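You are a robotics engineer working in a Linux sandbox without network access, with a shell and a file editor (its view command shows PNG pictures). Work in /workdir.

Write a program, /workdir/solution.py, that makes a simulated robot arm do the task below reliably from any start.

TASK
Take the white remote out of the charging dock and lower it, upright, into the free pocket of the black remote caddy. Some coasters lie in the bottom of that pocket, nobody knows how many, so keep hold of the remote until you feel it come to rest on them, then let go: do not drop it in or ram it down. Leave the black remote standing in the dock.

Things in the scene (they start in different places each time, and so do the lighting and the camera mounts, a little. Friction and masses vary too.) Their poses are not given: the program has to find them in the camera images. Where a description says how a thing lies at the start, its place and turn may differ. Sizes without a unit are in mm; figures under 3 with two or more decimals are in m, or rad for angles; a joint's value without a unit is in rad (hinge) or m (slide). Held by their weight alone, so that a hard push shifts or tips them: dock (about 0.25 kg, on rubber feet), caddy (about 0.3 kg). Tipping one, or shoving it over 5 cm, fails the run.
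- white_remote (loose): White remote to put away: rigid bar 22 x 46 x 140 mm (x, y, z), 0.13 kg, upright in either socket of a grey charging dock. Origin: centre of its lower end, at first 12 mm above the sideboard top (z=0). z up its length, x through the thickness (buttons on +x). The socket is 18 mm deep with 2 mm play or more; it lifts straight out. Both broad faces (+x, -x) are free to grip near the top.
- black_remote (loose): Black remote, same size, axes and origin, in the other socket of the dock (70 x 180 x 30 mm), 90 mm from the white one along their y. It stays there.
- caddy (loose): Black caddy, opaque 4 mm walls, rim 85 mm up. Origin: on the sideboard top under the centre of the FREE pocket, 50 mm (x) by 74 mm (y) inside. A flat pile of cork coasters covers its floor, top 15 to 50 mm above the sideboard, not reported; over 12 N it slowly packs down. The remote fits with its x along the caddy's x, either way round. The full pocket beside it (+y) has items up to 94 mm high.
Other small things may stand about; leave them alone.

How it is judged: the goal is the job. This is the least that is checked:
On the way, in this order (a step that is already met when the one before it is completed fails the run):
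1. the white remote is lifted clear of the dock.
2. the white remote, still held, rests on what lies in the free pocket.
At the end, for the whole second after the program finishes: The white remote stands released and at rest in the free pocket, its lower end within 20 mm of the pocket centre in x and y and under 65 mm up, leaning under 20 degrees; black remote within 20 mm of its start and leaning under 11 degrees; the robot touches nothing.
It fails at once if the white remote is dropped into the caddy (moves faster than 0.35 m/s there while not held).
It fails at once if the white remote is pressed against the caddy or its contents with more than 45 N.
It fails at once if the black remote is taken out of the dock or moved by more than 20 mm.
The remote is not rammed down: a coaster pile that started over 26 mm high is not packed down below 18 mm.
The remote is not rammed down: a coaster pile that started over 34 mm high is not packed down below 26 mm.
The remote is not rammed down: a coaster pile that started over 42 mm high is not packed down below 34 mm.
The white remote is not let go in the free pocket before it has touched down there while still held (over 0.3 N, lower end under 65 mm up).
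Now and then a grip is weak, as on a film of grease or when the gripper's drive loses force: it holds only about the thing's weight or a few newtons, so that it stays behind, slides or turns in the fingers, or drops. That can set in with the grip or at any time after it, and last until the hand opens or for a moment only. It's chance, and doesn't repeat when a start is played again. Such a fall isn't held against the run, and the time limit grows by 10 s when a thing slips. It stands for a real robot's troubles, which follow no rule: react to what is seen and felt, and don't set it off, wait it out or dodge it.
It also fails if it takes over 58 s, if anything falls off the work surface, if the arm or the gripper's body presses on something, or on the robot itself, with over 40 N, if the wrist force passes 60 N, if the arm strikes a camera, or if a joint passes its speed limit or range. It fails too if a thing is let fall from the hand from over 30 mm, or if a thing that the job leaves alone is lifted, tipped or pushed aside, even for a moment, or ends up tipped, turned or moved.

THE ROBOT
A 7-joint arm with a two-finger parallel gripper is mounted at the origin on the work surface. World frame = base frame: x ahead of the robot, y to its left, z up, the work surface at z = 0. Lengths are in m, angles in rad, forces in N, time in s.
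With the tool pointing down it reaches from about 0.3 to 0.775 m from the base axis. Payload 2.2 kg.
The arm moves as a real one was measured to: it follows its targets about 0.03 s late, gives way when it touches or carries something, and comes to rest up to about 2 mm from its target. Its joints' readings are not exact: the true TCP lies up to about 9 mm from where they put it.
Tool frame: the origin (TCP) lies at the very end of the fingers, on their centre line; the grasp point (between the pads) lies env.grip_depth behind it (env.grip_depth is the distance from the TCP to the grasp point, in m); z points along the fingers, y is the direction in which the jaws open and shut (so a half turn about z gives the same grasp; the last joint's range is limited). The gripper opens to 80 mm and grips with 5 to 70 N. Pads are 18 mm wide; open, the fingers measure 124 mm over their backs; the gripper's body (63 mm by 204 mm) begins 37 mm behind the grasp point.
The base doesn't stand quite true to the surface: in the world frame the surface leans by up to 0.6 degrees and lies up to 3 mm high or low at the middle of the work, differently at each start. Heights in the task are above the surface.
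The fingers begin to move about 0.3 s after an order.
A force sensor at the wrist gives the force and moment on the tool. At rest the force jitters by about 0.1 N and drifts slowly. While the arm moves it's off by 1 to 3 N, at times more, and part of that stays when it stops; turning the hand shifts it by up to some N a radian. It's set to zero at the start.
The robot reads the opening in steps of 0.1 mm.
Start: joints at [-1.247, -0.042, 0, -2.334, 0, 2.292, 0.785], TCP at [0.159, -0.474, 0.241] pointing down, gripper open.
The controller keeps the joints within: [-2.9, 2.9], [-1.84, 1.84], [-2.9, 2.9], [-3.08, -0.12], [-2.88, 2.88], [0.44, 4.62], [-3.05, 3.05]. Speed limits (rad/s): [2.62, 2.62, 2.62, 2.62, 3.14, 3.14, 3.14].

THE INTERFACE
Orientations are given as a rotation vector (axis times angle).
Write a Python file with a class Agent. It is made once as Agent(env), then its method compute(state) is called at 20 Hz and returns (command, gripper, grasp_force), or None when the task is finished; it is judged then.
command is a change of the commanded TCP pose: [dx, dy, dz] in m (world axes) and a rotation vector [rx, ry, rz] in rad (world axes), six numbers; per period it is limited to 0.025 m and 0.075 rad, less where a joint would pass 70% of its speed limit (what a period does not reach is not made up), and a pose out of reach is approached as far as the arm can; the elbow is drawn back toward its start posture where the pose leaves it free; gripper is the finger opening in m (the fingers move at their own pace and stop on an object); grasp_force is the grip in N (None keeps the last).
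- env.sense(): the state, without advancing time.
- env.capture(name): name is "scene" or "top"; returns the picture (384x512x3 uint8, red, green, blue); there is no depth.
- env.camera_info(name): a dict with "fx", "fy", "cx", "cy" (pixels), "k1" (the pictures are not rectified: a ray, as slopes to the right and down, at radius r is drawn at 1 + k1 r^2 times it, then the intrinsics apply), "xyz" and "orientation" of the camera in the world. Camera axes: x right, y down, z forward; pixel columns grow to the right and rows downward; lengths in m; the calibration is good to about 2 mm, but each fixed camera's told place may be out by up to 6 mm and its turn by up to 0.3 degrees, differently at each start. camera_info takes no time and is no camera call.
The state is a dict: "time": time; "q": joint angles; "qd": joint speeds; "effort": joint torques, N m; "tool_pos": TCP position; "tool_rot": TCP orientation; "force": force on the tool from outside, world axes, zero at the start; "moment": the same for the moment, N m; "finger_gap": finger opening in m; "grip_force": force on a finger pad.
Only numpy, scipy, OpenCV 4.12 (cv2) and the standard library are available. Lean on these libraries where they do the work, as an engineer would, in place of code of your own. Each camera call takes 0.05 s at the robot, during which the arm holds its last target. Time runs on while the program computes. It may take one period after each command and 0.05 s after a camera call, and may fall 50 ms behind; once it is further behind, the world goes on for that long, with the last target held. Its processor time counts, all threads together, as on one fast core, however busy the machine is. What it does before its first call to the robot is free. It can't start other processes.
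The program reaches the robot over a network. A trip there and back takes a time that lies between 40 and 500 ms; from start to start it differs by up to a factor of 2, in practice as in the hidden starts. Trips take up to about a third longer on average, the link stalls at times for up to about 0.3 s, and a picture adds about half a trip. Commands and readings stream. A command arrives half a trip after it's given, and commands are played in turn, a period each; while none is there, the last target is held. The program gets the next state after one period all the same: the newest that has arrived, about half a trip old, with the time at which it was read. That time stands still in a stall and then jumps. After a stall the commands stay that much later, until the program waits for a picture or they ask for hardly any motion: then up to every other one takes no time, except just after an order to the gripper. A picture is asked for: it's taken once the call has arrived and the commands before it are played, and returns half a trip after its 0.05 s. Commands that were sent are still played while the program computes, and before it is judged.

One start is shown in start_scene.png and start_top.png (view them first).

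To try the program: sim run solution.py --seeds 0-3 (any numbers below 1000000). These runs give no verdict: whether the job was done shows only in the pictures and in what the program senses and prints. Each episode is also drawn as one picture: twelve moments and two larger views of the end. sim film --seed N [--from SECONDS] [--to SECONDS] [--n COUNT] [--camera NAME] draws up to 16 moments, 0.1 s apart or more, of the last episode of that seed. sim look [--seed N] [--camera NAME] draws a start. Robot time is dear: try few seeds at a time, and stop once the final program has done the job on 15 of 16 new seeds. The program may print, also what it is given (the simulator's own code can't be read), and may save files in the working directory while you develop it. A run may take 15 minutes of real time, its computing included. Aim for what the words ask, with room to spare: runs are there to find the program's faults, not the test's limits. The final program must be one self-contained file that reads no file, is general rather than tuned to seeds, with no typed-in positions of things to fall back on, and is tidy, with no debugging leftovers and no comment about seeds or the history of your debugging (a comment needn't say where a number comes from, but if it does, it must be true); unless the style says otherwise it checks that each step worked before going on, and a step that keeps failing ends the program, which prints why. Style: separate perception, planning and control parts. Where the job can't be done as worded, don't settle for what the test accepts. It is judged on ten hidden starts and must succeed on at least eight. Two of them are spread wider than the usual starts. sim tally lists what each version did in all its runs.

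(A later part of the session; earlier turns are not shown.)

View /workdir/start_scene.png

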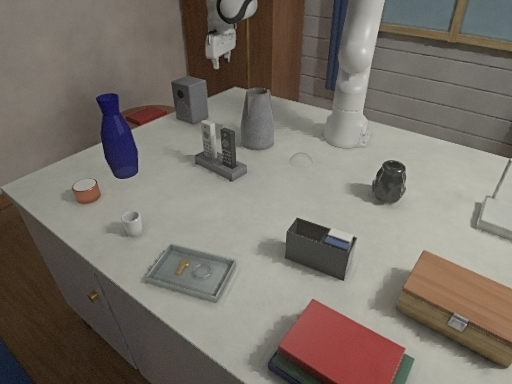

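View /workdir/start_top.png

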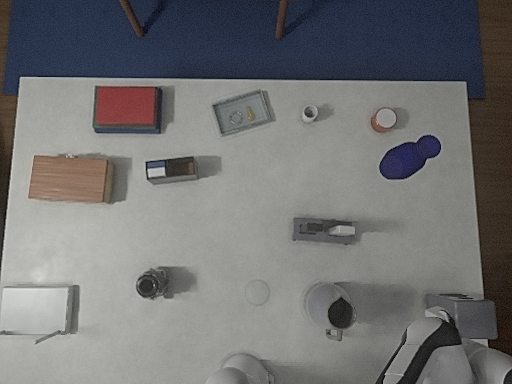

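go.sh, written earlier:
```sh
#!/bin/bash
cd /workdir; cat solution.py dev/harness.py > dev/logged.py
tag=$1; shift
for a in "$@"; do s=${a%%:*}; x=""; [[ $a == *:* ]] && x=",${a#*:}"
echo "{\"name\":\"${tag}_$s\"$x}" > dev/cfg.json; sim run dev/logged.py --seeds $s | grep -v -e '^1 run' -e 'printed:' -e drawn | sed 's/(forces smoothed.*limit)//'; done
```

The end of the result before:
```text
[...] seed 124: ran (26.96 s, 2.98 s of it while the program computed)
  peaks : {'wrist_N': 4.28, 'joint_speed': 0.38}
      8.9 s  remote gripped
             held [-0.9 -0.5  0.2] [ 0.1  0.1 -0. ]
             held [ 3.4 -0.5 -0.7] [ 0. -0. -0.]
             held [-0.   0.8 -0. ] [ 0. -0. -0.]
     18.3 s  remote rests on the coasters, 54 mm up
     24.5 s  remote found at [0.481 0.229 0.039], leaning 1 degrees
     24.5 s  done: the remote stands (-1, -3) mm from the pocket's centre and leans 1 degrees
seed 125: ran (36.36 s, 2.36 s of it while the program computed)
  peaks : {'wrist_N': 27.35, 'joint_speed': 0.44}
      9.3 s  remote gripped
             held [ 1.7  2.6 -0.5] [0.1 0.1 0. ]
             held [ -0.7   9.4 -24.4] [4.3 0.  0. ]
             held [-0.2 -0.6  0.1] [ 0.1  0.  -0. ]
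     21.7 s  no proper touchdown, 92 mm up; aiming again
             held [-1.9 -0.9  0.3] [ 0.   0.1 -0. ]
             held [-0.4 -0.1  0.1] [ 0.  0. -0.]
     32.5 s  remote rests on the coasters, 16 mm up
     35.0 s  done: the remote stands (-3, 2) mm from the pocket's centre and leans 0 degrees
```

```bash
cd /workdir && wc -l solution.py && sed -n 1,520p solution.py
```

```bash
cd /workdir && sed -n 520,1200p solution.py
```

```bash
cd /workdir && cat dev/harness.py dev/go.sh dev/lg.py; sim tally
```

```text
1257 solution.py
"""Move the white remote from its dock into the free pocket of the caddy.

Perception fits box models to the edges in the two cameras' pictures. Planning picks a grip that
serves both for taking the remote and for standing it in the pocket. Control moves the arm and
feels for contact. The task strings these together, checks each step, and looks for the remote
and grips it afresh when it slips.
"""
import itertools
from dataclasses import dataclass, replace

import cv2
import numpy as np
from scipy import ndimage
from scipy.optimize import least_squares
from scipy.spatial.transform import Rotation

cv2.setNumThreads(1)

PERIOD = 0.05
MM = 1e-3
DEG = np.pi / 180
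X, Y, Z = np.eye(3)


class Failure(Exception):
    """The job cannot be completed; the message says why."""


class Lost(Exception):
    """The remote is not where it should be and has to be looked for."""


class Regrip(Exception):
    """The grip will not do; the remote rests where it was taken and can be gripped again."""


# ==================================================================================================
# Geometry and models
# ==================================================================================================

def turn(rotvec):
    return cv2.Rodrigues(np.array(rotvec, float))[0]


def rotvec_of(matrix):
    return Rotation.from_matrix(matrix).as_rotvec()


@dataclass(frozen=True)
class Pose:
    """A rigid transform; calling it maps points from its own frame to the parent frame."""
    p: np.ndarray
    R: np.ndarray

    @staticmethod
    def level(x=0.0, y=0.0, z=0.0, yaw=0.0):
        return Pose(np.array([x, y, z], float), turn(yaw * Z))

    def __call__(self, points):
        return points @ self.R.T + self.p

    def __matmul__(self, other):
        return Pose(self(other.p), self.R @ other.R)

    def inverse(self):
        return Pose(-self.R.T @ self.p, self.R.T)

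    def shifted(self, shift):
        return Pose(self.p + shift, self.R)

    def at_height(self, z):
        return self.shifted((z - self.p[2]) * Z)

    def nudged(self, step, pivot=None):
        """Turned by step[3:] about the pivot (or its origin), then shifted by step[:3]."""
        pivot, rotation = self.p if pivot is None else pivot, turn(step[3:])
        return Pose(pivot + rotation @ (self.p - pivot) + step[:3], rotation @ self.R)

    def apart(self, other):
        """Distance and angle to another pose."""
        return np.linalg.norm(other.p - self.p), np.linalg.norm(rotvec_of(other.R @ self.R.T))

    @property
    def lean(self):
        return np.arccos(np.clip(self.R[2, 2], -1, 1))


class Solid:
    """A rigid thing made of boxes, each with a tone (0 black, 1 white), and points on its edges."""

    def __init__(self, *parts):
        """Each part is (x range, y range, z range, tone), the ranges in mm."""
        self.boxes = np.array([np.transpose(part[:3]) for part in parts]) * MM
        self.tones = np.array([part[3] for part in parts])
        rows = []
        edges = itertools.product(self.boxes, range(3), (0, 1), (0, 1))
        for edge, (box, axis, i, j) in enumerate(edges):
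            u, v = (axis + 1) % 3, (axis + 2) % 3
            count = int(np.clip((box[1, axis] - box[0, axis]) / (5 * MM), 1, 14))
            for along in np.linspace(*box[:, axis], 2 * count + 1)[1::2]:
                rows.append((np.roll([along, box[i, u], box[j, v]], axis), np.eye(3)[axis], edge))
        self.points, self.tangents, self.edges = map(np.array, zip(*rows))

    def contains(self, points, margin):
        low, high = self.boxes[:, :1] - margin, self.boxes[:, 1:] + margin
        return np.all((points > low) & (points < high), -1).any(0)


BLACK, BLUE, GREY, TABLE_TONE, WHITE = 0.2, 0.45, 0.45, 0.75, 0.9

REMOTE_SIZE = np.array([22, 46, 140]) * MM
REMOTE_MIDDLE = REMOTE_SIZE[2] / 2 * Z
SOCKET_Y, SOCKET_FLOOR, DOCK_HEIGHT = 45 * MM, 12 * MM, 30 * MM
POCKET_SIZE, RIM_HEIGHT = np.array([50, 74]) * MM, 85 * MM
LOWEST_PILE, HIGHEST_PILE = 15 * MM, 50 * MM
OPEN_GAP = 80 * MM

# The remote's rounded edges make it look a little smaller than it is.
REMOTE = Solid(((-10.5, 10.5), (-22.3, 22.3), (1.5, 139.3), WHITE))
# The dock's frame has the black remote on its -y side and the white one on its +y side.
DOCK_PARTS = ((-35, 35), (-90, 90), (3, 30), GREY), ((-11, 11), (-68, -22), (12, 152), BLACK)
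DOCK = Solid(*DOCK_PARTS)
LOADED_DOCK = Solid(*DOCK_PARTS, ((-11, 11), (22, 68), (12, 152), WHITE))
CADDY = Solid(((-29, 29), (-41, 105), (0, 85), BLACK),
              ((-23, 1), (45, 97), (80, 94), WHITE),
              ((3, 22), (45, 97), (80, 88), BLUE))

# The half turns that leave the remote's outline as it is; the last two swap its ends.
HALF_TURNS = [Pose.level().nudged(np.r_[0, 0, 0, np.pi * axis], REMOTE_MIDDLE)
              for axis in (0 * Z, Z, X, Y)]


def button_face():
    """Points on the remote's +x face, and how dark the buttons make each of them."""
    y, z = np.meshgrid(np.arange(-18, 19, 2), np.arange(5, 136, 2))
    dark = (np.hypot(y, z - 102) < 13) | (np.hypot(y, z - 130) < 5)
    for key_y, key_z in itertools.product((-13, 0, 13), (35, 48, 61, 74)):
        dark |= (np.abs(y - key_y) < 4) & (np.abs(z - key_z) < 3)
    return (np.column_stack([np.full(y.size, 11.5), y.ravel(), z.ravel()]) * MM,
            ndimage.gaussian_filter(dark.astype(float), 1.2).ravel())


FACE_POINTS, FACE_DARKNESS = button_face()


def hand_solid(gap):
    """The fingers, the gripper's body and the wrist in the tool frame."""
    inner = gap / 2 / MM
    return Solid(((-9, 9), (inner, inner + 12), (-20, 0), WHITE),
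                 ((-9, 9), (-inner - 12, -inner), (-20, 0), WHITE),
                 ((-11, 11), (inner, inner + 22), (-46, -20), WHITE),
                 ((-11, 11), (-inner - 22, -inner), (-46, -20), WHITE),
                 ((-32, 32), (-102, 102), (-115, -46), WHITE),
                 ((-50, 50), (-50, 50), (-300, -115), WHITE))


def hand_room():
    """Evenly spaced points that fill the open hand and a margin around it."""
    grid = np.mgrid[-60:61:15, -120:121:15, -300:1:15].reshape(3, -1).T * MM
    return grid[hand_solid(OPEN_GAP).contains(grid, 12 * MM)]


HAND_ROOM = hand_room()


# ==================================================================================================
# Perception
# ==================================================================================================

CAMERAS = ("scene", "top")
CLEAR_OF_ARM = 0.27     # from this x on, the parked arm does not show in the top view


@dataclass(frozen=True)
class Camera:
    pose: Pose
    focal: np.ndarray
    centre: np.ndarray
    k1: float

    @staticmethod
    def from_info(info):
        return Camera(Pose(np.array(info["xyz"]), turn(info["orientation"])),
                      np.array([info["fx"], info["fy"]]), np.array([info["cx"], info["cy"]]),
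                      info["k1"])

    def project(self, points):
        local = (points - self.pose.p) @ self.pose.R
        slope = local[..., :2] / local[..., 2:]
        stretch = 1 + self.k1 * np.sum(slope ** 2, -1, keepdims=True)
        return slope * stretch * self.focal + self.centre

    def rays(self, pixels):
        """World directions through the pixels, scaled to unit depth."""
        drawn = (pixels - self.centre) / self.focal
        slope = cv2.undistortPoints(drawn[:, None], np.eye(3), np.array([self.k1, 0, 0, 0]))[:, 0]
        return np.column_stack([slope, np.ones(len(slope))]) @ self.pose.R.T


@dataclass(frozen=True)
class View:
    """A smoothed grey picture, the camera that took it, and where its edges are to be ignored."""
    camera: Camera
    grey: np.ndarray
    ignore: np.ndarray = None


def sample(image, pixels):
    """Bilinear lookup at a 2-D array of pixel positions."""
    return cv2.remap(image, pixels.astype(np.float32), None, cv2.INTER_LINEAR,
                     borderMode=cv2.BORDER_REPLICATE)


def cast(bodies, eye, rays):
    """Depth and tone of the first body, a (solid, pose) pair, that each ray meets."""
    depth, tone = np.full(len(rays), np.inf), np.full(len(rays), TABLE_TONE)
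    for solid, pose in bodies:
        origin, reciprocal = pose.inverse()(eye), 1 / (pose.R.T @ rays.T + 1e-12)
        for box, box_tone in zip(solid.boxes, solid.tones):
            low, high = (box - origin)[:, :, None] * reciprocal
            enter, leave = np.minimum(low, high).max(0), np.maximum(low, high).min(0)
            first = (enter < leave) & (enter < depth)
            depth[first], tone[first] = enter[first], box_tone
    return depth, tone


@dataclass
class EdgeMatch:
    """Points on a solid's visible edges, and where a picture shows those edges."""
    points: np.ndarray
    pixels: np.ndarray
    normals: np.ndarray
    weights: np.ndarray         # how clearly each edge shows
    best_weights: np.ndarray    # how clearly it could show

    def errors(self, camera, pose):
        return np.sum((camera.project(pose(self.points)) - self.pixels) * self.normals, 1)


def match_edges(view, camera, body, everything, reach):
    """Look up to `reach` pixels across each visible model edge for a step of the expected sign."""
    solid, pose = body
    eye, points = camera.pose.p, pose(solid.points)
    seen = np.flatnonzero(cast(everything, eye, points - eye)[0] > 0.999)
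    if len(seen) == 0:
        return EdgeMatch(np.zeros((0, 3)), *np.zeros((2, 0, 2)), *np.zeros((2, 0)))
    pixels = camera.project(points[seen])
    tangents = camera.project(points[seen] + MM * solid.tangents[seen] @ pose.R.T) - pixels
    lengths = np.linalg.norm(tangents, axis=1) + 1e-9
    normals = tangents[:, ::-1] * [1, -1] / lengths[:, None]
    ahead, behind = (cast(everything, eye, camera.rays(pixels + side * normals))[1]
                     for side in (0.7, -0.7))
    sign = np.sign(ahead - behind) * (np.abs(ahead - behind) > 0.2)

    offsets = np.arange(-reach - 0.75, reach + 0.8, 0.25)
    lines = pixels[:, None] + offsets[:, None] * normals[:, None]
    neighbours = ((solid.edges[seen, None] == solid.edges[seen])
                  & (np.abs(seen[:, None] - seen) <= 1))
    profiles = neighbours / neighbours.sum(1, keepdims=True) @ sample(view.grey, lines)
    steps = (profiles[:, 4:] - profiles[:, :-4]) / (profiles.mean(1, keepdims=True) + 25)
    steps = np.where(sign[:, None] == 0, np.abs(steps), np.maximum(steps * sign[:, None], 0))

    before, step, after = steps[:, :-2], steps[:, 1:-1], steps[:, 2:]
    offsets = offsets[3:-3]
    strength = step / (step + 0.05) * ((step >= before) & (step > after) & (step > 0.015))
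    if view.ignore is not None:
        strength *= 1 - sample(view.ignore, lines[:, 3:-3])
    best = np.arange(len(seen)), np.argmax(strength * np.exp(-(offsets / reach) ** 2), 1)
    vertex = (before - after)[best] / ((before - 2 * step + after)[best] - 1e-9) / 2
    found = offsets[best[1]] + 0.25 * np.clip(vertex, -1, 1)
    best_weights = np.minimum(1, lengths / 0.25) * np.where(ahead == behind, 0.4, 1)
    return EdgeMatch(solid.points[seen], pixels + found[:, None] * normals, normals,
                     strength[best] * best_weights, best_weights)


def fit_edges(views, build, spread, reaches, occluders=(), start=()):
    """Fit build(x) -> (cameras, bodies) to the pictures' edges, x being 0 +- spread beforehand.

    The search begins with x's first entries at `start`, in units of their spread.
    Returns the cameras, the bodies and the support, from 0 to 1, that the pictures give them.
    """
    spread = np.array(spread)

    def errors(x):
        cameras, bodies = build(x * spread)
        pairs = zip(matches, itertools.product(cameras, bodies))
        return np.concatenate([match.errors(camera, pose) for match, (camera, (_, pose)) in pairs])

    def residuals(x):
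        return np.concatenate([2 * weights * soft * np.arcsinh(errors(x) / soft), x])

    x = np.r_[start, np.zeros(len(spread) - len(start))]
    for reach in reaches:
        cameras, bodies = build(x * spread)
        matches = [match_edges(view, camera, body, [*bodies, *occluders], reach)
                   for view, camera in zip(views, cameras) for body in bodies]
        weights, soft = np.concatenate([match.weights for match in matches]), reach / 4
        x = least_squares(residuals, x, max_nfev=4).x
    # The added constant keeps a nearly hidden body from scoring well on a few edges.
    possible = sum(match.best_weights.sum() for match in matches) + 5
    return *build(x * spread), weights @ np.exp(-errors(x) ** 2) / possible


def fit_pose(views, solid, pose_for, spread, reaches, occluders=(), start=()):
    """Fit pose_for(x) of a single solid; returns the pose and its support."""
    cameras = [view.camera for view in views]
    _, bodies, support = fit_edges(views, lambda x: (cameras, [(solid, pose_for(x))]),
                                   spread, reaches, occluders, start)
    return bodies[0][1], support


def likeness(view, solid, pose):
    """Correlation of the picture with the solid's tones, over the solid and a border."""
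    camera = view.camera
    outline = camera.project(pose(solid.points))
    ranges = (np.arange(a - 4, b + 4, 1.5) for a, b in zip(outline.min(0), outline.max(0)))
    grid = np.stack(np.meshgrid(*ranges), -1)
    depth, tone = cast([(solid, pose)], camera.pose.p, camera.rays(grid.reshape(-1, 2)))
    near = ndimage.binary_dilation(np.isfinite(depth).reshape(grid.shape[:2]), iterations=2)
    return np.corrcoef(tone[near.ravel()], sample(view.grey, grid)[near])[0, 1]


def propose_poses(views, solid, count, least_x=0.0):
    """The best level poses within the arm's reach, judged by the outlines of the boxes' tops."""
    cell, pad = 4 * MM, 30
    xs = np.arange(least_x - pad * cell, 0.85 + pad * cell, cell)
    ys = np.arange(-0.65 - pad * cell, 0.65 + pad * cell, cell)
    ground = np.stack(np.meshgrid(xs, ys, [0.0], indexing="ij"), -1)[:, :, 0]
    slopes = []
    for box, tone in zip(solid.boxes, solid.tones):
        total = 0
        for view in views:
            plane = sample(np.log(view.grey + 25), view.camera.project(ground + box[1, 2] * Z))
            slope = np.array(np.gradient(cv2.GaussianBlur(plane, (0, 0), 0.9)))
            total = total + slope / (np.hypot(*slope) + 0.06)
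        slopes.append(total if tone < TABLE_TONE else -total)

    yaws = np.arange(-180, 180, 6) * DEG
    rows, columns = len(xs) - 2 * pad, len(ys) - 2 * pad
    scores = np.zeros((len(yaws), rows, columns), np.float32)
    for score, yaw in zip(scores, yaws):
        axes = turn(yaw * Z)[:2, :2].astype(np.float32)
        for (box, slope), axis in itertools.product(zip(solid.boxes, slopes), (0, 1)):
            across = axes[0, axis] * slope[0] + axes[1, axis] * slope[1]
            samples = 2 + int((box[1, 1 - axis] - box[0, 1 - axis]) / (25 * MM))
            for along in np.linspace(*box[:, 1 - axis], 2 * samples + 1)[1::2]:
                for side, accumulate in ((0, np.subtract), (1, np.add)):
                    point = axes[:, axis] * box[side, axis] + axes[:, 1 - axis] * along
                    i, j = pad + np.round(point / cell).astype(int)
                    accumulate(score, across[i:i + rows, j:j + columns], out=score)

    places = ground[pad:-pad, pad:-pad]
    radius = np.linalg.norm(places, axis=-1)
    best = scores.max(0) * (radius > 0.25) * (radius < 0.85)
    peaks = np.argwhere(best == ndimage.maximum_filter(best, 5))
    peaks = peaks[np.argsort(-best[tuple(peaks.T)])[:count]]
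    return [Pose.level(*places[i, j], yaws[scores[:, i, j].argmax()]) for i, j in peaks]


def find_standing(views, solid, name):
    """Pose of a solid that stands somewhere on the surface."""
    def refine(guess):
        def build(x):
            cameras = [replace(view.camera, pose=view.camera.pose.shifted(shift))
                       for view, shift in zip(views, x[3:].reshape(-1, 3))]
            return cameras, [(solid, guess @ Pose.level(x[0], x[1], 0, x[2]))]

        spread = [10 * MM, 10 * MM, 6 * DEG] + [3 * MM] * 6
        cameras, [(_, pose)], support = fit_edges(views, build, spread, (5, 3, 2))
        return pose, support * np.mean([likeness(replace(view, camera=camera), solid, pose)
                                        for view, camera in zip(views, cameras)])

    pose, quality = max(map(refine, propose_poses(views, solid, 12)), key=lambda fit: fit[1])
    if quality < 0.16:
        raise Failure(f"the {name} is not clearly seen (best match {quality:.2f})")
    return pose


def silhouette(view, solid, pose, border):
    """A mask of the solid's convex outline, widened by a border in pixels."""
    outline = view.camera.project(pose(solid.points)).round().astype(np.int32)
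    mask = cv2.fillConvexPoly(np.zeros(view.grey.shape, np.uint8), cv2.convexHull(outline), 1)
    return cv2.dilate(mask, np.ones((2 * border + 1, 2 * border + 1)))


def strong_edges(grey):
    """1 at and next to the picture's strong edges, 0 elsewhere."""
    slope = np.hypot(*np.gradient(np.log(grey + 25)))
    return cv2.dilate((slope > 0.08).astype(np.float32), np.ones((3, 3)))


def not_bare(edges):
    """0 on the largest region without edges, which is the bare surface, and 1 elsewhere."""
    regions, _ = ndimage.label(edges == 0)
    return (regions != 1 + np.bincount(regions.ravel())[1:].argmax()).astype(np.float32)


def fallen_poses(changes):
    """Guesses at a remote that stands, lies or is propped up where the pictures have changed."""
    eye = changes[1].camera.pose.p
    on_face = turn(np.pi / 2 * Y)
    for rest in (np.eye(3), on_face, on_face @ turn(np.pi / 2 * Z)):
        length, width, height = np.abs(rest) @ REMOTE_SIZE / MM
        outline = Solid(((-length / 2, length / 2), (-width / 2, width / 2), (0, height), WHITE))
        props = [(0, 0), (DOCK_HEIGHT, 0)]
        if length > height:
            props += [(RIM_HEIGHT, 0), *((0, pitch * DEG) for pitch in (-45, -30, -14, 14, 30, 45))]
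        for place in propose_poses(changes, outline, 4, CLEAR_OF_ARM):
            for floor, pitch in props:
                middle = place(height / 2 * MM * Z)
                rise = floor + length / 2 * MM * abs(np.sin(pitch))
                middle = middle + rise * (eye - middle) / (eye - middle)[2]
                axes = place.R @ turn(pitch * Y) @ rest
                yield Pose(middle - axes @ REMOTE_MIDDLE, axes)


def button_match(views, pose, occluders):
    """Best correlation of the button pattern with a picture that shows the +x face."""
    points, matches = pose(FACE_POINTS), [0.0]
    for view in views:
        eye = view.camera.pose.p
        seen = cast(occluders, eye, points - eye)[0] > 1
        facing = (eye - pose.p) @ pose.R[:, 0] / np.linalg.norm(eye - pose.p)
        if facing > 0.25 and seen.mean() > 0.4:
            grey = sample(view.grey, view.camera.project(points[None, seen]))[0]
            if grey.std() > 0.035 * grey.mean():
                matches.append(-np.corrcoef(grey, FACE_DARKNESS[seen])[0, 1])
    return max(matches)


def half_turn_by_buttons(views, pose, occluders):
    """The half turn of the pose that the buttons bear out, or None if they do not tell."""
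    matches = [button_match(views, pose @ half_turn, occluders) for half_turn in HALF_TURNS]
    second, best = np.argsort(matches)[-2:]
    return HALF_TURNS[best] if matches[best] > max(0.4, matches[second] + 0.15) else None


class Perception:
    """Keeps the poses of the dock, the caddy and the white remote, in a frame on which both
    cameras agree. Pictures come as a list: the scene camera's and, if taken, the top camera's."""

    def __init__(self, cameras, pictures):
        self.cameras = cameras
        views = self.views(pictures)
        dock, caddy = find_standing(views, LOADED_DOCK, "dock"), find_standing(views, CADDY, "caddy")

        def build(x):
            surface = Pose.level().nudged(np.r_[0, 0, x[:3], 0], (dock.p + caddy.p) / 2)
            dock_now = surface @ dock @ Pose.level(x[3], x[4], 0, x[5])
            caddy_now = surface @ caddy @ Pose.level(x[6], x[7], 0, x[8])
            remote = dock_now @ Pose.level(x[9], SOCKET_Y + x[10], SOCKET_FLOOR)
            return ([replace(camera, pose=camera.pose.nudged(step))
                     for camera, step in zip(cameras, x[11:].reshape(-1, 6))],
                    [(DOCK, dock_now), (CADDY, caddy_now), (REMOTE, remote)])

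        spread = ([2 * MM, 0.3 * DEG, 0.3 * DEG]                # the surface's height and lean
                  + [10 * MM, 10 * MM, 6 * DEG] * 2             # the dock and the caddy
                  + [0.5 * MM] * 2                              # the remote in its socket
                  + ([3 * MM] * 3 + [0.15 * DEG] * 3) * 2)      # the cameras' mounts
        self.cameras, bodies, _ = fit_edges(views, build, spread, (4, 2, 1.5))
        self.dock, self.caddy, self.remote = (pose for _, pose in bodies)
        self.ends_known = True

        views = self.views(pictures)
        self.backgrounds = [cv2.inpaint(view.grey, silhouette(view, REMOTE, self.remote, 2), 3,
                                        cv2.INPAINT_NS) for view in views]
        self.background_edges = [strong_edges(background) for background in self.backgrounds]
        # Where other things stand; the dock and the caddy are known by their models instead.
        self.covered = [not_bare(edges) for edges in self.background_edges]
        for solid, pose in self.furniture:
            self.covered[1] *= 1 - silhouette(views[1], solid, pose, 3)

    def views(self, pictures):
        return [View(camera, cv2.GaussianBlur(picture.mean(2, dtype=np.float32), (0, 0), 0.6))
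                for camera, picture in zip(self.cameras, pictures)]

    @property
    def furniture(self):
        return [(DOCK, self.dock), (CADDY, self.caddy)]

    def track_furniture(self, pictures, occluders=()):
        """Follow small shifts of the dock and the caddy."""
        views = self.views(pictures)

        def track(solid, pose):
            moved, support = fit_pose(views, solid, lambda x: pose @ Pose.level(*x[:2], 0, x[2]),
                                      [4 * MM, 4 * MM, 2 * DEG], (5, 3, 2, 1.5), occluders)
            return moved if support > 0.3 else pose

        self.dock, self.caddy = track(DOCK, self.dock), track(CADDY, self.caddy)

    def held_remote(self, pictures, hand, expected, leeway):
        """Pose of the remote in the hand, or None if it is not made out.

        It may be off by about the leeway, through the arm's readings, or have slid or turned. One
        view cannot tell nearer from lower, so a large step that way is put down to sliding.
        """
        views = [replace(view, ignore=edges)
                 for view, edges in zip(self.views(pictures), self.background_edges)]
        tool, occluders, one_view = hand[1], [hand, *self.furniture], len(views) == 1
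        toward = self.sight(expected.p)
        axes = np.array([np.cross(Z, toward), toward, Z])

        def refine(start=(), slide=0.0, swing=0.0, slipped=False):
            def pose_for(x):
                step = np.r_[x[:3] @ axes - slide * Z, (swing + x[3]) * tool.R[:, 1] + x[4:]]
                return expected.nudged(step, tool(-9 * MM * Z))

            shifts = [1, 0.3, 2] if slipped else [1, 1, 0.4 if one_view else 1]
            spread = [*np.multiply(shifts, leeway), 4 * DEG * slipped] + [0.3 * DEG] * 3
            pose, support = fit_pose(views, REMOTE, pose_for, spread, (4, 2.5, 1.5), occluders,
                                     start)
            buttons = max(button_match(views, pose @ half, occluders) for half in HALF_TURNS[:2])
            depth = (pose.p - expected.p) @ toward
            belief = 0.75 if slipped else np.exp(-0.5 * one_view * (depth / (4 * leeway)) ** 2)
            return pose, (support + buttons / 2) * belief

        fits = [refine(start) for start in itertools.product((0, -2, 2), repeat=2)]
        fits += [refine((), slide * MM, swing * DEG, True)
                 for slide in (0, 8, 16, 24, 32) for swing in (0, -12, 12)]
```

```text
                 for slide in (0, 8, 16, 24, 32) for swing in (0, -12, 12)]
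        pose, quality = max(fits, key=lambda fit: fit[1])
        return pose if quality > 0.22 else None

    def sight(self, point):
        """Level unit vector from the point toward the scene camera."""
        direction = (self.cameras[0].pose.p - point) * [1, 1, 0]
        return direction / np.linalg.norm(direction)

    def read_buttons(self, pictures, hand, held):
        """The half turn by which a held remote, its ends only guessed, differs from the guess."""
        self.ends_known = True
        seen = self.held_remote(pictures, hand, held, 9 * MM) or held
        half_turn = half_turn_by_buttons(self.views(pictures), seen, [hand, *self.furniture])
        return half_turn or HALF_TURNS[0]

    def clutter(self, points):
        """1 for each point at which neither camera first saw through to the bare surface."""
        return np.prod([sample(covered, camera.project(points[None]))
                        for camera, covered in zip(self.cameras, self.covered)], 0)

    def rests_on_surface(self, pose):
        """Whether the remote would be level with one of its faces on the surface."""
        local = self.caddy.inverse() @ pose
        lowest = local(REMOTE.points)[:, 2].min()
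        return abs(lowest) < 5 * MM and np.abs(local.R[2]).max() > np.cos(3 * DEG)

    def plausibility(self, pose):
        """1 if the remote could rest in this pose; less if it would float or be sunk in."""
        points = pose(REMOTE.points)
        propped = any(solid.contains(place.inverse()(points), 4 * MM).any()
                      for solid, place in self.furniture)
        sunk = self.caddy.inverse()(points)[:, 2].min() < -6 * MM
        return 1.0 if self.rests_on_surface(pose) or (propped and not sunk) else 0.6

    def refine_remote(self, views, guess, reaches, occluders=()):
        """Fit the remote's pose from a near guess; returns the pose and its support."""
        freedom = 0.1 if self.rests_on_surface(guess) else 1
        spread = [5 * MM, 5 * MM, 3 * MM * freedom, 3 * DEG * freedom, 3 * DEG * freedom, 5 * DEG]
        return fit_pose(views, REMOTE, lambda x: guess.nudged(x, guess(REMOTE_MIDDLE)), spread,
                        reaches, [*self.furniture, *occluders])

    def confirm_remote(self, pictures, hand, expected):
        """Whether the remote is seen near the expected pose; if so, that is its pose from now."""
        pose, support = self.refine_remote(self.views(pictures), expected, (4, 3, 2, 1.5), [hand])
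        if support > 0.35:
            self.remote = pose
        return support > 0.35

    def find_remote(self, pictures, lost_at):
        """Find the remote, wherever it has got to, by its edges being new since the first pictures."""
        self.track_furniture(pictures)
        views = self.views(pictures)
        changes = [replace(view, grey=150 * (view.grey + 25) / (background + 25))
                   for view, background in zip(views, self.backgrounds)]
        guesses = [self.dock @ Pose.level(y=SOCKET_Y, z=SOCKET_FLOOR), *fallen_poses(changes)]
        for z, (roll, pitch) in itertools.product(
                np.linspace(LOWEST_PILE, HIGHEST_PILE, 4),
                ((0, 0), (0, -24), (0, -14), (0, 14), (0, 24), (-15, 0), (15, 0))):
            lean = np.array([roll, pitch, 0]) * DEG
            guesses.append(self.caddy @ Pose.level(z=z).nudged(np.r_[0, 0, 0, lean], 0.06 * Z))

        def rough(guess):
            pose, newness = self.refine_remote(changes, guess, (4, 2.5))
            return pose, newness * self.plausibility(pose)

        def refine(guess):
            pose, support = self.refine_remote(views, guess, (3, 2, 1.5))
            newness = self.refine_remote(changes, pose, (1.5,))[1]
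            buttons = max(button_match(views, pose @ half, self.furniture) for half in HALF_TURNS)
            return pose, np.sqrt(support * newness) * (1 + buttons / 2) * self.plausibility(pose)

        roughs = sorted(map(rough, guesses), key=lambda fit: fit[1])
        pose, quality = max((refine(guess) for guess, _ in roughs[-12:]), key=lambda fit: fit[1])
        if quality < 0.22:
            raise Failure(f"the white remote is nowhere to be seen (best match {quality:.2f})")
        self.tell_ends(views, pose, lost_at)

    def tell_ends(self, views, pose, lost_at):
        """Settle which end of the remote is its top: by its buttons, or else by how it fell."""
        steep = abs(pose.R[2, 2]) > np.cos(45 * DEG)
        by_buttons = None if steep else half_turn_by_buttons(views, pose, self.furniture)
        self.ends_known = steep or by_buttons is not None
        # A toppling remote throws its top away from where it came down; unseen buttons face away.
        topward = Z if steep else (pose(REMOTE_MIDDLE) - lost_at) * [1, 1, 0]
        away = pose.p - self.cameras[0].pose.p
        by_fall = max(HALF_TURNS, key=lambda half: ((pose @ half).R[:, 2] @ topward > 0,
                                                    (pose @ half).R[:, 0] @ away > 0))
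        self.remote = pose @ (by_buttons or by_fall)

    def in_pocket(self, margin=0.0):
        """Whether the remote's lower end is in the free pocket, this far inside its walls."""
        foot = self.caddy.inverse()(self.remote.p)
        return np.all(np.abs(foot[:2]) < POCKET_SIZE / 2 - margin) and foot[2] < RIM_HEIGHT - 20 * MM


# ==================================================================================================
# Planning
# ==================================================================================================

# Modified Denavit-Hartenberg rows (a, d, twist in degrees), then the TCP on the last link.
LINKS = [Pose(a * X, turn(twist * DEG * X)) @ Pose.level(z=d) for a, d, twist in (
    (0, 0.333, 0), (0, 0, -90), (0, 0.316, 90), (0.0825, 0, 90), (-0.0825, 0.384, -90),
    (0, 0, 90), (0.088, 0, 90))]
TCP = Pose.level(z=0.2192, yaw=-np.pi / 4)
JOINT_RANGE = np.array([[-2.9, -1.84, -2.9, -3.08, -2.88, 0.44, -3.05],
                        [2.9, 1.84, 2.9, -0.12, 2.88, 4.62, 3.05]])
JOINT_MARGIN = np.array([0.15, 0.1, 0.15, 0.04, 0.15, 0.1, 0.2])

GRIP_FROM_TOP = 24 * MM
APPROACH = 55 * MM
WORST_GRASP_COST = 3.8
TALLEST_THING = 0.27
TRANSIT_HEIGHT = 0.33                                   # of the TCP, the hand being empty
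TRANSIT_RADIUS = 0.71
SHIFT_HEIGHT = 0.22                                     # of the TCP, with a fallen remote
LOW_CARRY = RIM_HEIGHT + 45 * MM                        # of the remote's lower end
HIGH_CARRY = SOCKET_FLOOR + REMOTE_SIZE[2] + 40 * MM    # the same, over the black remote


def joints_to_tool(q):
    p, R = np.zeros(3), np.eye(3)
    for link, angle in zip(LINKS, q):
        p, R = p + R @ link.p, R @ link.R @ turn(angle * Z)
    return Pose(p, R) @ TCP


def tool_to_joints(goal, seed=None):
    """Joint angles with the elbow up that reach the goal well inside their ranges, or None."""
    def residuals(q):
        pose = joints_to_tool(q)
        return np.r_[3 * (pose.p - goal.p), (pose.R - goal.R).ravel(), 0.02 * q[2], 0.005 * q[4]]

    low, high = JOINT_RANGE[0] + JOINT_MARGIN, JOINT_RANGE[1] - JOINT_MARGIN
    if seed is None:
        seed = np.array([np.arctan2(goal.p[1], goal.p[0]), 0.2, 0, -2.1, 0, 2.3, 0])
        twist = joints_to_tool(seed).R.T @ goal.R
        seed[6] = np.arctan2(twist[1, 0] - twist[0, 1], twist[0, 0] + twist[1, 1])
    fit = least_squares(residuals, np.clip(seed, low + 0.01, high - 0.01), bounds=(low, high),
                        max_nfev=25, ftol=1e-3)
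    return fit.x if np.linalg.norm(fit.fun[:12]) < 3e-3 else None


def progress(distance, angle, speed, acceleration):
    """Path parameters up to 1, one for each control period, for a trapezoid of speed."""
    length = max(distance, 0.2 * angle)
    cruise = max(distance / speed, angle / 1.25, np.sqrt(length / acceleration), PERIOD)
    ramp = max(length / cruise / acceleration, PERIOD)
    pace = np.convolve(*(np.ones(int(np.ceil(time / PERIOD))) for time in (cruise, ramp)))
    return np.cumsum(pace) / pace.sum()


def line_path(start, goal, speed, acceleration):
    step = np.r_[goal.p - start.p, rotvec_of(goal.R @ start.R.T)]
    return [start.nudged(step * s) for s in progress(*start.apart(goal), speed, acceleration)]


def swing_path(start, goal, q, speed, acceleration):
    """A long move: even in the joints, so that the wrist winds the right way, and in height."""
    first, last = tool_to_joints(start, q), tool_to_joints(goal)
    if first is None or last is None:
        raise Failure("a pose on the way is out of the arm's reach")

    def pose_at(s):
        pose = joints_to_tool(first + s * (last - first))
        return pose.at_height(start.p[2] + s * (goal.p[2] - start.p[2]))

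    legs = [a.apart(b) for a, b in itertools.pairwise(map(pose_at, np.linspace(0, 1, 9)))]
    distance, angle = len(legs) * np.max(legs, 0)
    angle = max(angle, np.abs(last - first).max())
    return [*map(pose_at, progress(distance, angle, speed, acceleration)[:-1]), goal]


def overhead(tool, height=TRANSIT_HEIGHT):
    """The tool raised to a height, and drawn in where the arm would not reach that far."""
    radius = np.linalg.norm(tool.p[:2])
    return Pose(np.r_[tool.p[:2] * min(1, TRANSIT_RADIUS / radius), max(height, tool.p[2])], tool.R)


def tilt(tool):
    """Angle between the fingers and straight down."""
    return np.pi - tool.lean


def strain(q):
    """A cost for postures with the elbow swung aside or folded tightly."""
    return q[2] ** 2 + 3 * max(0, -2.6 - q[3])


def upper_face(remote):
    """Normal, in its own frame, of the long face that a fallen remote turns upward."""
    return max((X, -X, Y, -Y), key=lambda normal: remote.R[2] @ normal)


@dataclass
class GraspPlan:
    pick: Pose                  # the tool, gripping the remote where it is
    width: float                # the remote between the jaws
    joints: np.ndarray = None   # at the pick
    seat: Pose = None           # the remote, upright in the caddy's frame; None for a shift
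    cost: float = np.inf

    @property
    def gap(self):
        """The opening to come in with."""
        return min(OPEN_GAP, self.width + 44 * MM)


class Planner:
    """Chooses grips and places that the arm can reach without meeting the dock or the caddy."""

    def __init__(self, perception, grip_depth):
        self.perception = perception
        self.grip_depth = grip_depth

    def grasp(self, q, may_shift):
        """A grip for the pocket if there is one, else one to shift the remote to a better place."""
        remote = self.perception.remote
        plan = self.grasp_for_pocket(remote, q)
        if may_shift and remote.lean > 45 * DEG and (not plan or plan.cost > WORST_GRASP_COST):
            plan = self.grasp_for_shift(remote) or plan
        if not plan:
            raise Failure("the remote is where the hand cannot take hold of it")
        return plan

    def grasp_for_pocket(self, remote, q):
        """An upright remote is taken from above by its broad faces. For a fallen one the hand
        leans about its jaws, so that the turn to upright is shared between picking and placing."""
        options = []
        for quarter, angle in itertools.product(range(4), np.arange(-90, 91, 15) * DEG):
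            axes = turn(quarter * np.pi / 2 * Z) @ turn(np.pi * X) @ turn(angle * Y)
            grip = self.grip_at(REMOTE_SIZE[2] - GRIP_FROM_TOP, axes)
            width, pick = REMOTE_SIZE[1 - quarter % 2], remote @ grip
            if tilt(pick) < 62 * DEG and abs(pick.R[2, 1]) < 0.65:
                options.append((tilt(pick) ** 2 + angle ** 2 + 10 * width, grip, width))

        best = None
        for cost, grip, width in sorted(options, key=lambda option: option[0]):
            if best and cost > best.cost - 0.1:
                break
            if not (plan := self.try_pick(remote @ grip, width)):
                continue
            for seat in Pose.level(), Pose.level(yaw=np.pi):
                low, high = (self.perception.caddy @ seat.at_height(z) @ grip
                             for z in (LOWEST_PILE, HIGH_CARRY))
                if (joints := self.joints_for([low, high], plan.gap)) is None:
                    continue
                total = (cost + 0.01 * np.abs(plan.joints - q).max()
                         + 0.02 * np.abs(joints - plan.joints).max() + 0.1 * low.apart(plan.pick)[1])
                if remote.lean > 45 * DEG:
                    total += strain(plan.joints) + strain(joints)
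                    total += self.clutter(plan.pick) + self.clutter(low)
                if not best or total < best.cost:
                    best = replace(plan, seat=seat, cost=total)
        return best

    def grasp_for_shift(self, remote):
        """A grip from above across a fallen remote, near its middle and clear of other things."""
        up = upper_face(remote)
        width = REMOTE_SIZE @ np.abs(np.cross(up, Z))
        for grips in (((70, 0), (45, 0), (95, 0)), ((20, 0), (120, 0), (15, -30), (125, 30))):
            plans = []
            for (along, lean), ahead in itertools.product(grips, (Z, -Z)):
                axes = np.column_stack([ahead, np.cross(-up, ahead), -up])
                grip = self.grip_at(along * MM, turn(lean * DEG * np.cross(up, Z)) @ axes)
                pick = remote @ grip.shifted((REMOTE_SIZE @ np.abs(up) / 2 - 10 * MM) * up)
                if plan := self.try_pick(pick, width):
                    plan.cost = self.clutter(plan.pick) + 0.01 * abs(plan.joints[6])
                    plans.append(plan)
            best = min(plans, key=lambda plan: plan.cost, default=None)
            if best and best.cost < 3:
                return best
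        return None

    def showing(self, in_hand):
        """A tool pose that holds the remote upright above its place, its face to the scene camera."""
        x, y, _ = place = self.perception.remote(REMOTE_MIDDLE)
        sight = self.perception.sight(place)
        for aside in np.array([0, -25, 25, -50, 50]) * DEG:
            upright = Pose.level(x, y, yaw=np.arctan2(sight[1], sight[0]) + aside)
            for way_up in HALF_TURNS[0], HALF_TURNS[2]:
                tool = overhead(upright @ way_up @ in_hand.inverse())
                if tool_to_joints(tool) is not None:
                    return tool
        raise Failure("the remote's buttons cannot be shown to the camera")

    def resting_place(self, in_hand, up, q):
        """A clear place to lay the held remote, this face up, and grip it for the pocket."""
        lying = Pose(REMOTE_SIZE @ np.abs(up) / 2 * Z, np.array([Z, np.cross(up, Z), up]))
        lying = lying @ Pose.level(z=-REMOTE_MIDDLE[2])
        places = [Pose.level(radius * np.cos(bearing), radius * np.sin(bearing),
                             self.perception.caddy.p[2], bearing + yaw) @ lying
                  for radius in (0.45, 0.5, 0.55, 0.6) for bearing in np.arange(-40, 41, 5) * DEG
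                  for yaw in np.array([-120, -90, 90, 120]) * DEG]
< truncated lines 295-353 >
... ==================================================================================================
# Control
# ==================================================================================================

STIFFNESS = 1700.0      # N/m by which the arm gives way
SOFT_GRIP, FIRM_GRIP = 5.0, 40.0
TOUCH_FORCE, RESTING_FORCE = 3.5, 2.0


class Arm:
    """Motion and touch primitives. Each is a generator of commands, one for each period."""

    def __init__(self, env):
        self.env = env
        self.state = env.sense()
        self.target = self.tool
        self.gap_order, self.grip_order = OPEN_GAP, SOFT_GRIP
        self.holding = False
        self.settled = True
        self.lag = np.inf

    @property
    def tool(self):
        return Pose(np.array(self.state["tool_pos"]), turn(self.state["tool_rot"]))

    @property
    def hand(self):
        return hand_solid(self.gap), self.tool

    @property
    def time(self):
        return self.state["time"]

    @property
    def gap(self):
        return self.state["finger_gap"]

    @property
    def grip_is_weak(self):
        return self.state["grip_force"] < self.grip_order / 2

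    def capture(self, name):
        """Take a picture; the shortest wait for one serves as a measure of the link's delay."""
        before = self.env.sense()["time"]
        picture = self.env.capture(name)
        self.state = self.env.sense()
        self.lag = min(self.lag, max(self.time - before, 2 * PERIOD))
        return picture

    def step(self, pose=None):
        self.settled &= pose is None
        pose = pose or self.target
        command = np.r_[pose.p - self.target.p, rotvec_of(pose.R @ self.target.R.T)]
        self.target = pose
        yield command, self.gap_order, self.grip_order
        if self.holding and self.gap < 0.75 * REMOTE_SIZE[0]:
            self.holding = False
            raise Lost("the remote slipped out of the fingers")

    def wait(self, seconds):
        """Hold still; returns the distinct readings that arrived meanwhile."""
        end, readings = self.time + seconds, {}
        while self.time < end:
            yield from self.step()
            readings[self.time] = self.state
        return list(readings.values())

    def settle(self):
        """Wait until the commands given have been played and the arm stands still."""
        if self.settled:
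            return
        yield from self.wait(self.lag)
        deadline = self.time + 1.0
        while not self.settled and self.time < deadline:
            before = self.tool.p
            yield from self.wait(PERIOD / 2)
            self.settled = (np.linalg.norm(self.tool.p - before) < 0.25 * MM
                            and np.linalg.norm(self.tool.p - self.target.p) < 6 * MM)

    def wrench(self):
        """Mean force and moment at rest."""
        readings = yield from self.wait(0.14)
        return tuple(np.mean([state[key] for state in readings], 0) for key in ("force", "moment"))

    def move(self, goal, speed=0.42, acceleration=1.5):
        for pose in line_path(self.target, goal, speed, acceleration):
            yield from self.step(pose)

    def swing(self, goal, speed=0.47, acceleration=1.5):
        """A long move, made good if the controller had to cut some of its steps short."""
        for _ in range(3):
            for pose in swing_path(self.target, goal, self.state["q"], speed, acceleration):
                yield from self.step(pose)
            yield from self.settle()
            distance, angle = self.tool.apart(goal)
            if distance < 5 * MM and angle < 1.5 * DEG:
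                return
            self.target = self.tool
        raise Failure("the arm does not arrive where it is sent")

    def probe(self, direction, distance, speed, max_lead):
        """Advance until something pushes back; returns whether something did.

        The target never leads the last reading by more than max_lead, which bounds the force
        however late the readings come. A push is confirmed at rest and then eased.
        """
        yield from self.settle()
        rest, _ = yield from self.wrench()
        start, slack = self.target.p, self.target.p - self.tool.p
        pace, deadline = 0.0, self.time + 20
        while (left := distance - (self.target.p - start) @ direction) > 1e-6:
            if self.time > deadline:
                raise Failure("the arm makes no headway")
            lead = (self.target.p - self.tool.p - slack) @ direction
            pace = min(pace + speed / 4, speed * max(0, 1 - lead / max_lead))
            yield from self.step(self.target.shifted(min(left, pace * PERIOD) * direction))
            if (rest - self.state["force"]) @ direction > TOUCH_FORCE or left <= pace * PERIOD:
                yield from self.settle()
                force, _ = yield from self.wrench()
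                push, pace = (rest - force) @ direction, 0.0
                if push > 0.8 * TOUCH_FORCE:
                    excess = (push - RESTING_FORCE) / STIFFNESS
                    yield from self.move(self.target.shifted(-excess * direction))
                    yield from self.settle()
                    return True
        return False

    def close(self, force):
        """Close the fingers until they stop, on something or on each other."""
        opening, deadline = self.gap, self.time + self.lag + 2.5
        self.gap_order, self.grip_order = 0.0, force
        while self.time < deadline:
            before = self.gap
            yield from self.wait(0.09)
            if abs(self.gap - before) < 0.3 * MM and self.gap < opening - 3 * MM:
                return

    def open(self, gap):
        self.holding, self.gap_order = False, gap
        deadline = self.time + self.lag + 3.0
        while self.gap < gap - 3 * MM:
            if self.time > deadline:
                raise Failure("the fingers do not open")
            yield from self.step()

    def centre_grip(self, free_moment):
        """Give way along the jaws until a softly held thing no longer pulls the hand sideways."""
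        for _ in range(5):
            _, moment = yield from self.wrench()
            pull = (free_moment - moment) @ self.tool.R[:, 0]
            if abs(pull) < 0.13:
                return
            yield from self.move(self.target.shifted(np.sign(pull) * 2 * MM * self.target.R[:, 1]))
            yield from self.settle()


# ==================================================================================================
# The task
# ==================================================================================================

ATTEMPTS = 6
TEST_LIFT = 35 * MM
LEANING = 25 * DEG          # a hand that leans more leaves the remote in the top camera's sight
LAST_FRESH_START = 46.0     # s; after this there is no time to redo a set-down


class Agent:
    def __init__(self, env):
        self.env = env
        self.arm = Arm(env)
        self.parking = overhead(self.arm.tool)
        self.perception = None
        self.planner = None
        self.plan = None
        self.in_hand = None     # the remote in the tool frame
        self.commands = self.run()

    def compute(self, state):
        self.arm.state = state
        try:
            return next(self.commands, None)
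        except Failure as failure:
            self.report(f"giving up: {failure}")
            return None

    def report(self, message):
        print(f"{self.arm.time:5.1f} s  {message}")

    def look(self, cameras=CAMERAS):
        return [self.arm.capture(name) for name in cameras]

    def run(self):
        cameras = [Camera.from_info(self.env.camera_info(name)) for name in CAMERAS]
        self.perception = Perception(cameras, self.look())
        self.planner = Planner(self.perception, self.env.grip_depth)
        may_shift = True
        for _ in range(ATTEMPTS):
            self.plan = self.planner.grasp(self.arm.state["q"], may_shift)
            try:
                yield from self.reach()
                yield from self.grip()
                yield from self.lift()
                if not self.perception.ends_known:
                    yield from self.check_ends()
                if self.plan.seat is None:
                    yield from self.shift()
                    may_shift = False
                    raise Regrip("the remote is laid in a clear place")
                yield from self.carry()
                yield from self.set_down()
                yield from self.check_result()
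                return
            except Regrip as reason:
                self.report(f"{reason}; gripping it again")
                yield from self.let_go()
            except Lost as reason:
                self.report(f"{reason}; looking for it")
                lost_at = self.arm.tool.p
                yield from self.let_go()
                yield from self.search(lost_at)
                may_shift = True
        raise Failure(f"the remote is not in the pocket after {ATTEMPTS} grips")

    def reach(self):
        """Bring the open fingers around the remote."""
        arm, pick = self.arm, self.plan.pick
        before = pick @ Pose.level(z=-APPROACH)
        arm.gap_order = self.plan.gap
        distance, angle = arm.target.apart(before)
        if distance > 20 * MM or angle > 10 * DEG:
            height = TRANSIT_HEIGHT if distance > 0.15 else SHIFT_HEIGHT
            yield from arm.move(overhead(arm.target, height))
            yield from arm.swing(overhead(before, height))
        yield from arm.move(before)
        if (yield from arm.probe(pick.R[:, 2], APPROACH, 0.09, 14 * MM)):
            if (pick.p - arm.tool.p) @ pick.R[:, 2] > 14 * MM:
                raise Lost("the hand met something on its way to the remote")
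            yield from arm.move(arm.target.shifted(2.5 * MM * Z))
            yield from arm.settle()

    def grip(self):
        """Close softly, centre the hand on the remote, and only then grip firmly."""
        arm = self.arm
        _, free_moment = yield from arm.wrench()
        yield from arm.close(SOFT_GRIP)
        if abs(arm.gap - self.plan.width) > 8 * MM:
            raise Lost(f"the fingers closed to {arm.gap / MM:.0f} mm, not on the remote")
        yield from arm.centre_grip(free_moment)
        arm.grip_order, arm.holding = FIRM_GRIP, True
        deadline = arm.time + arm.lag + 0.8
        while arm.grip_is_weak and arm.time < deadline:
            yield from arm.step()
        yield from arm.wait(0.2)
        if arm.grip_is_weak:
            raise Regrip(f"the fingers hold the remote with only {arm.state['grip_force']:.0f} N")
        self.in_hand = Pose(arm.tool.p, self.plan.pick.R).inverse() @ self.perception.remote
        self.report("remote gripped")

    def lift(self):
        """Lift the remote clear; if it stood in the dock and is not held well, put it back."""
        arm, perception = self.arm, self.perception
        yield from arm.move(arm.target.shifted(TEST_LIFT * Z), 0.08, 0.3)
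        if perception.remote.lean < 10 * DEG and not perception.in_pocket():
            distance, angle = yield from self.check_hold(2 * MM)
            slipping = arm.grip_is_weak or distance > 8 * MM or angle > 6 * DEG
            if slipping and (yield from self.put_down(perception.remote)):
                raise Regrip("the remote was not held well")

    def check_ends(self):
        """Show the buttons to the camera; a grip on the wrong end is good for a shift only."""
        arm = self.arm
        yield from arm.move(arm.target.at_height(SHIFT_HEIGHT), 0.35, 1.0)
        yield from arm.swing(self.planner.showing(self.in_hand), 0.45, 1.0)
        half_turn = self.perception.read_buttons(self.look(), arm.hand, self.held)
        self.in_hand = self.in_hand @ half_turn
        if half_turn.R[2, 2] < 0:
            self.plan.seat = None

    def shift(self):
        """Lay a fallen remote where it can be gripped by its top end."""
        arm = self.arm
        yield from arm.move(arm.target.at_height(max(SHIFT_HEIGHT, arm.target.p[2])), 0.35, 1.0)
        up = upper_face(self.plan.pick @ self.in_hand)
        place = self.planner.resting_place(self.in_hand, up, arm.state["q"])
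        yield from arm.swing((place @ self.in_hand.inverse()).at_height(SHIFT_HEIGHT), 0.45, 1.0)
        if not (yield from self.put_down(place)):
            raise Failure("the remote meets something where it is to be laid down")
        self.perception.remote = self.held.at_height(place.p[2])

    def put_down(self, place):
        """Lower the remote until it is felt to rest; returns whether that is at this pose."""
        arm = self.arm
        tool = place @ self.in_hand.inverse()
        clearance = np.clip(arm.target.p[2] - tool.p[2], 0, 22 * MM)
        yield from arm.move(tool.shifted(clearance * Z), 0.35, 1.0)
        yield from arm.probe(-Z, clearance + 10 * MM, 0.04, 6 * MM)
        return self.held.p[2] - place.p[2] < 9 * MM

    def carry(self):
        arm = self.arm
        height = self.planner.carry_height(arm.target, self.over_pocket(LOW_CARRY), arm.state["q"])
        goal = self.over_pocket(height)
        yield from arm.move(arm.target.at_height(max(goal.p[2], arm.target.p[2])), 0.3, 0.6)
        yield from arm.swing(goal, 0.4, 0.6)

    def set_down(self):
        """Aim by sight and lower the remote until it is felt to rest on the coasters."""
        arm, perception, height = self.arm, self.perception, 0.0
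        for _ in range(3):
            slid, _ = yield from self.check_hold(9 * MM if tilt(arm.tool) > LEANING else 4 * MM)
            if slid < 6 * MM and abs(height - RIM_HEIGHT) < 20 * MM:
                # It met the rim, whose known height settles the depth that the camera cannot tell.
                ray = self.held.p - perception.cameras[0].pose.p
                self.in_hand = arm.tool.inverse() @ self.held.shifted(
                    ray / ray[2] * (RIM_HEIGHT - height))
            yield from arm.move(self.over_pocket(RIM_HEIGHT + 14 * MM), 0.2, 0.5)
            yield from self.check_hold(2 * MM)
            yield from arm.move(self.over_pocket(RIM_HEIGHT + 10 * MM), 0.05, 0.4)
            # Briskly to 10 mm above the highest pile; then slowly, to below the lowest pile by as
            # much as a weakly held remote can slide up before it meets the gripper's body.
            touched = ((yield from arm.probe(-Z, RIM_HEIGHT - HIGHEST_PILE, 0.04, 7 * MM))
                       or (yield from arm.probe(-Z, 70 * MM, 0.016, 5.5 * MM)))
            height = perception.caddy.inverse()(self.held.p)[2]
            if touched and height < HIGHEST_PILE + 12 * MM:
                self.report(f"remote rests on the coasters, {height / MM:.0f} mm up")
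                return
            self.report(f"no proper touchdown, {height / MM:.0f} mm up; aiming again")
            yield from arm.move(self.over_pocket(LOW_CARRY), 0.1, 0.4)
        raise Failure("the remote does not come to rest in the pocket")
```

```text

# ---- development harness: logging and injected faults ----
import pickle as _pk, os as _os, json as _js, time as _t
_Base = Agent
class _Env:
    def __init__(s, env): s._e=env; s.pics=[]; s.grip_depth=env.grip_depth
    def sense(s): return s._e.sense()
    def camera_info(s,n): return s._e.camera_info(n)
    def capture(s,n):
        im=s._e.capture(n); s.pics.append((n,im,s._e.sense())); return im
class Agent(_Base):
    def __init__(s, env):
        s._cfg=_js.load(open('/workdir/dev/cfg.json')); s._log=[]; s._t0=None; s._done=False; s._tb=None
        s._rng=np.random.default_rng(int(abs(env.camera_info('top')['xyz'][0])*1e7))
        super().__init__(_Env(env))
    def compute(s, st):
        try: c=super().compute(st)
        except Exception:
            import traceback; print(traceback.format_exc()); c=None
        s._log.append((st,s.arm.target.p,s.arm.gap_order,s.arm.grip_order,s.arm.holding))
        if c is None:
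            _pk.dump(dict(log=s._log,pics=s.env.pics,info={n:s.env.camera_info(n) for n in CAMERAS}),open('/workdir/data/run_%s.pkl'%s._cfg['name'],'wb'))
            return None
        drop=s._cfg.get('drop')
        if drop is not None:
            if s._t0 is None and s.arm.holding: s._t0=st['time']
            if s._t0 is not None and not s._done and st['time']>s._t0+drop:
                s._tb=s._tb or st['time']
                if st['time']<s._tb+s._cfg.get('len',.3): return c[0],s._cfg.get('gap',.026),c[2]
                s._done=True
        return c
_hr=Perception.held_remote
def _held(s,pics,hand,exp,l):
    p=_hr(s,pics,hand,exp,l)
    if p is not None: print('         held',((exp.inverse()@p).p*1e3).round(1),(rotvec_of(exp.R.T@p.R)/DEG).round(1))
    return p
Perception.held_remote=_held
_sp=swing_path
_sw=Arm.swing
_cr=_Base.check_result
def _check(s):
    yield from _cr(s)
    if s._cfg.get('verify') and s.arm.time<48:
        per=s.perception; P=s.env.pics; first=Perception([Camera.from_info(s.env.camera_info(n)) for n in CAMERAS],[P[0][1],P[1][1]])
        yield from s.search(per.remote.p)
        r=per.caddy.inverse()@per.remote; d=first.dock.inverse()@per.dock; c=first.caddy.inverse()@per.caddy
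        print('         VERIFY foot',(r.p*1e3).round(1),'lean %.1f yaw %.1f'%(r.lean/DEG,np.arctan(r.R[1,0]/r.R[0,0])/DEG),'black moved',((d(-SOCKET_Y*Y)+SOCKET_Y*Y)*1e3).round(1)[:2],'caddy',(c.p*1e3).round(1)[:2])
_Base.check_result=_check
_sd=_Base.set_down
def _set(s):
    b=s._cfg.get('ray')
    if b:
        ray=s.held.p-s.perception.cameras[0].pose.p; ray/=np.linalg.norm(ray[:2])
        s.in_hand=s.arm.tool.inverse()@s.held.shifted(ray*b*MM)
    yield from _sd(s)
_Base.set_down=_set
#!/bin/bash
cd /workdir; cat solution.py dev/harness.py > dev/logged.py
tag=$1; shift
for a in "$@"; do s=${a%%:*}; x=""; [[ $a == *:* ]] && x=",${a#*:}"
echo "{\"name\":\"${tag}_$s\"$x}" > dev/cfg.json; sim run dev/logged.py --seeds $s | grep -v -e '^1 run' -e 'printed:' -e drawn | sed 's/(forces smoothed.*limit)//'; done
import sys,pickle,numpy as np
np.set_printoptions(precision=2,suppress=True,linewidth=200)
d=pickle.load(open(f'data/run_{sys.argv[1]}.pkl','rb')); a,b=map(float,sys.argv[2:4]); k=int(sys.argv[4]) if len(sys.argv)>4 else 1
for st,tp,g,f,h in d['log'][::k]:
    if a<=st['time']<=b: print('%.2f'%st['time'],(st['tool_pos']*1e3).round(1),'lead',((tp-st['tool_pos'])*1e3).round(1),st['force'],st['moment'],'%.1f %.1f'%(st['finger_gap']*1e3,st['grip_force']),h)
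version 1, dev/grab.py: 2 runs, on seeds 0-1; peak wrist force 0 N, highest fall 0 mm, largest shift of a thing to be left alone 0 mm
version 2, dev/grab.py: 24 runs, on seeds 0-23; peak wrist force 0 N, highest fall 0 mm, largest shift of a thing to be left alone 0 mm
version 3, dev/grab.py: 16 runs, on seeds 0-15; peak wrist force 0 N, highest fall 0 mm, largest shift of a thing to be left alone 0 mm
version 4, dev/exp1.py: 3 runs, on seeds 0-1,8; peak wrist force 7 N, highest fall 0 mm, largest shift of a thing to be left alone 2 mm
version 5, dev/logged.py: 6 runs, on seeds 2-7; peak wrist force 8 N, highest fall 0 mm, largest shift of a thing to be left alone 0 mm
version 6, dev/logged.py: 12 runs, on seeds 20-31; peak wrist force 7 N, highest fall 147 mm, largest shift of a thing to be left alone 3 mm
version 7, dev/logged.py: 8 runs, on seeds 9-11,21-23,28-29; peak wrist force 10 N, highest fall 150 mm, largest shift of a thing to be left alone 0 mm
version 8, dev/logged.py: 4 runs, on seeds 22-23,25,29; peak wrist force 8 N, highest fall 145 mm, largest shift of a thing to be left alone 0 mm
version 9, dev/logged.py: 4 runs, on seeds 22-23,25,29; peak wrist force 16 N, highest fall 153 mm, largest shift of a thing to be left alone 2 mm
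version 10, dev/logged.py: 12 runs, on seeds 100-111; peak wrist force 8 N, highest fall 0 mm, largest shift of a thing to be left alone 1 mm
version 11, dev/logged.py: 6 runs, on seeds 120-125; peak wrist force 28 N, highest fall 16 mm, largest shift of a thing to be left alone 1 mm
The program as it stands hasn't run.
```

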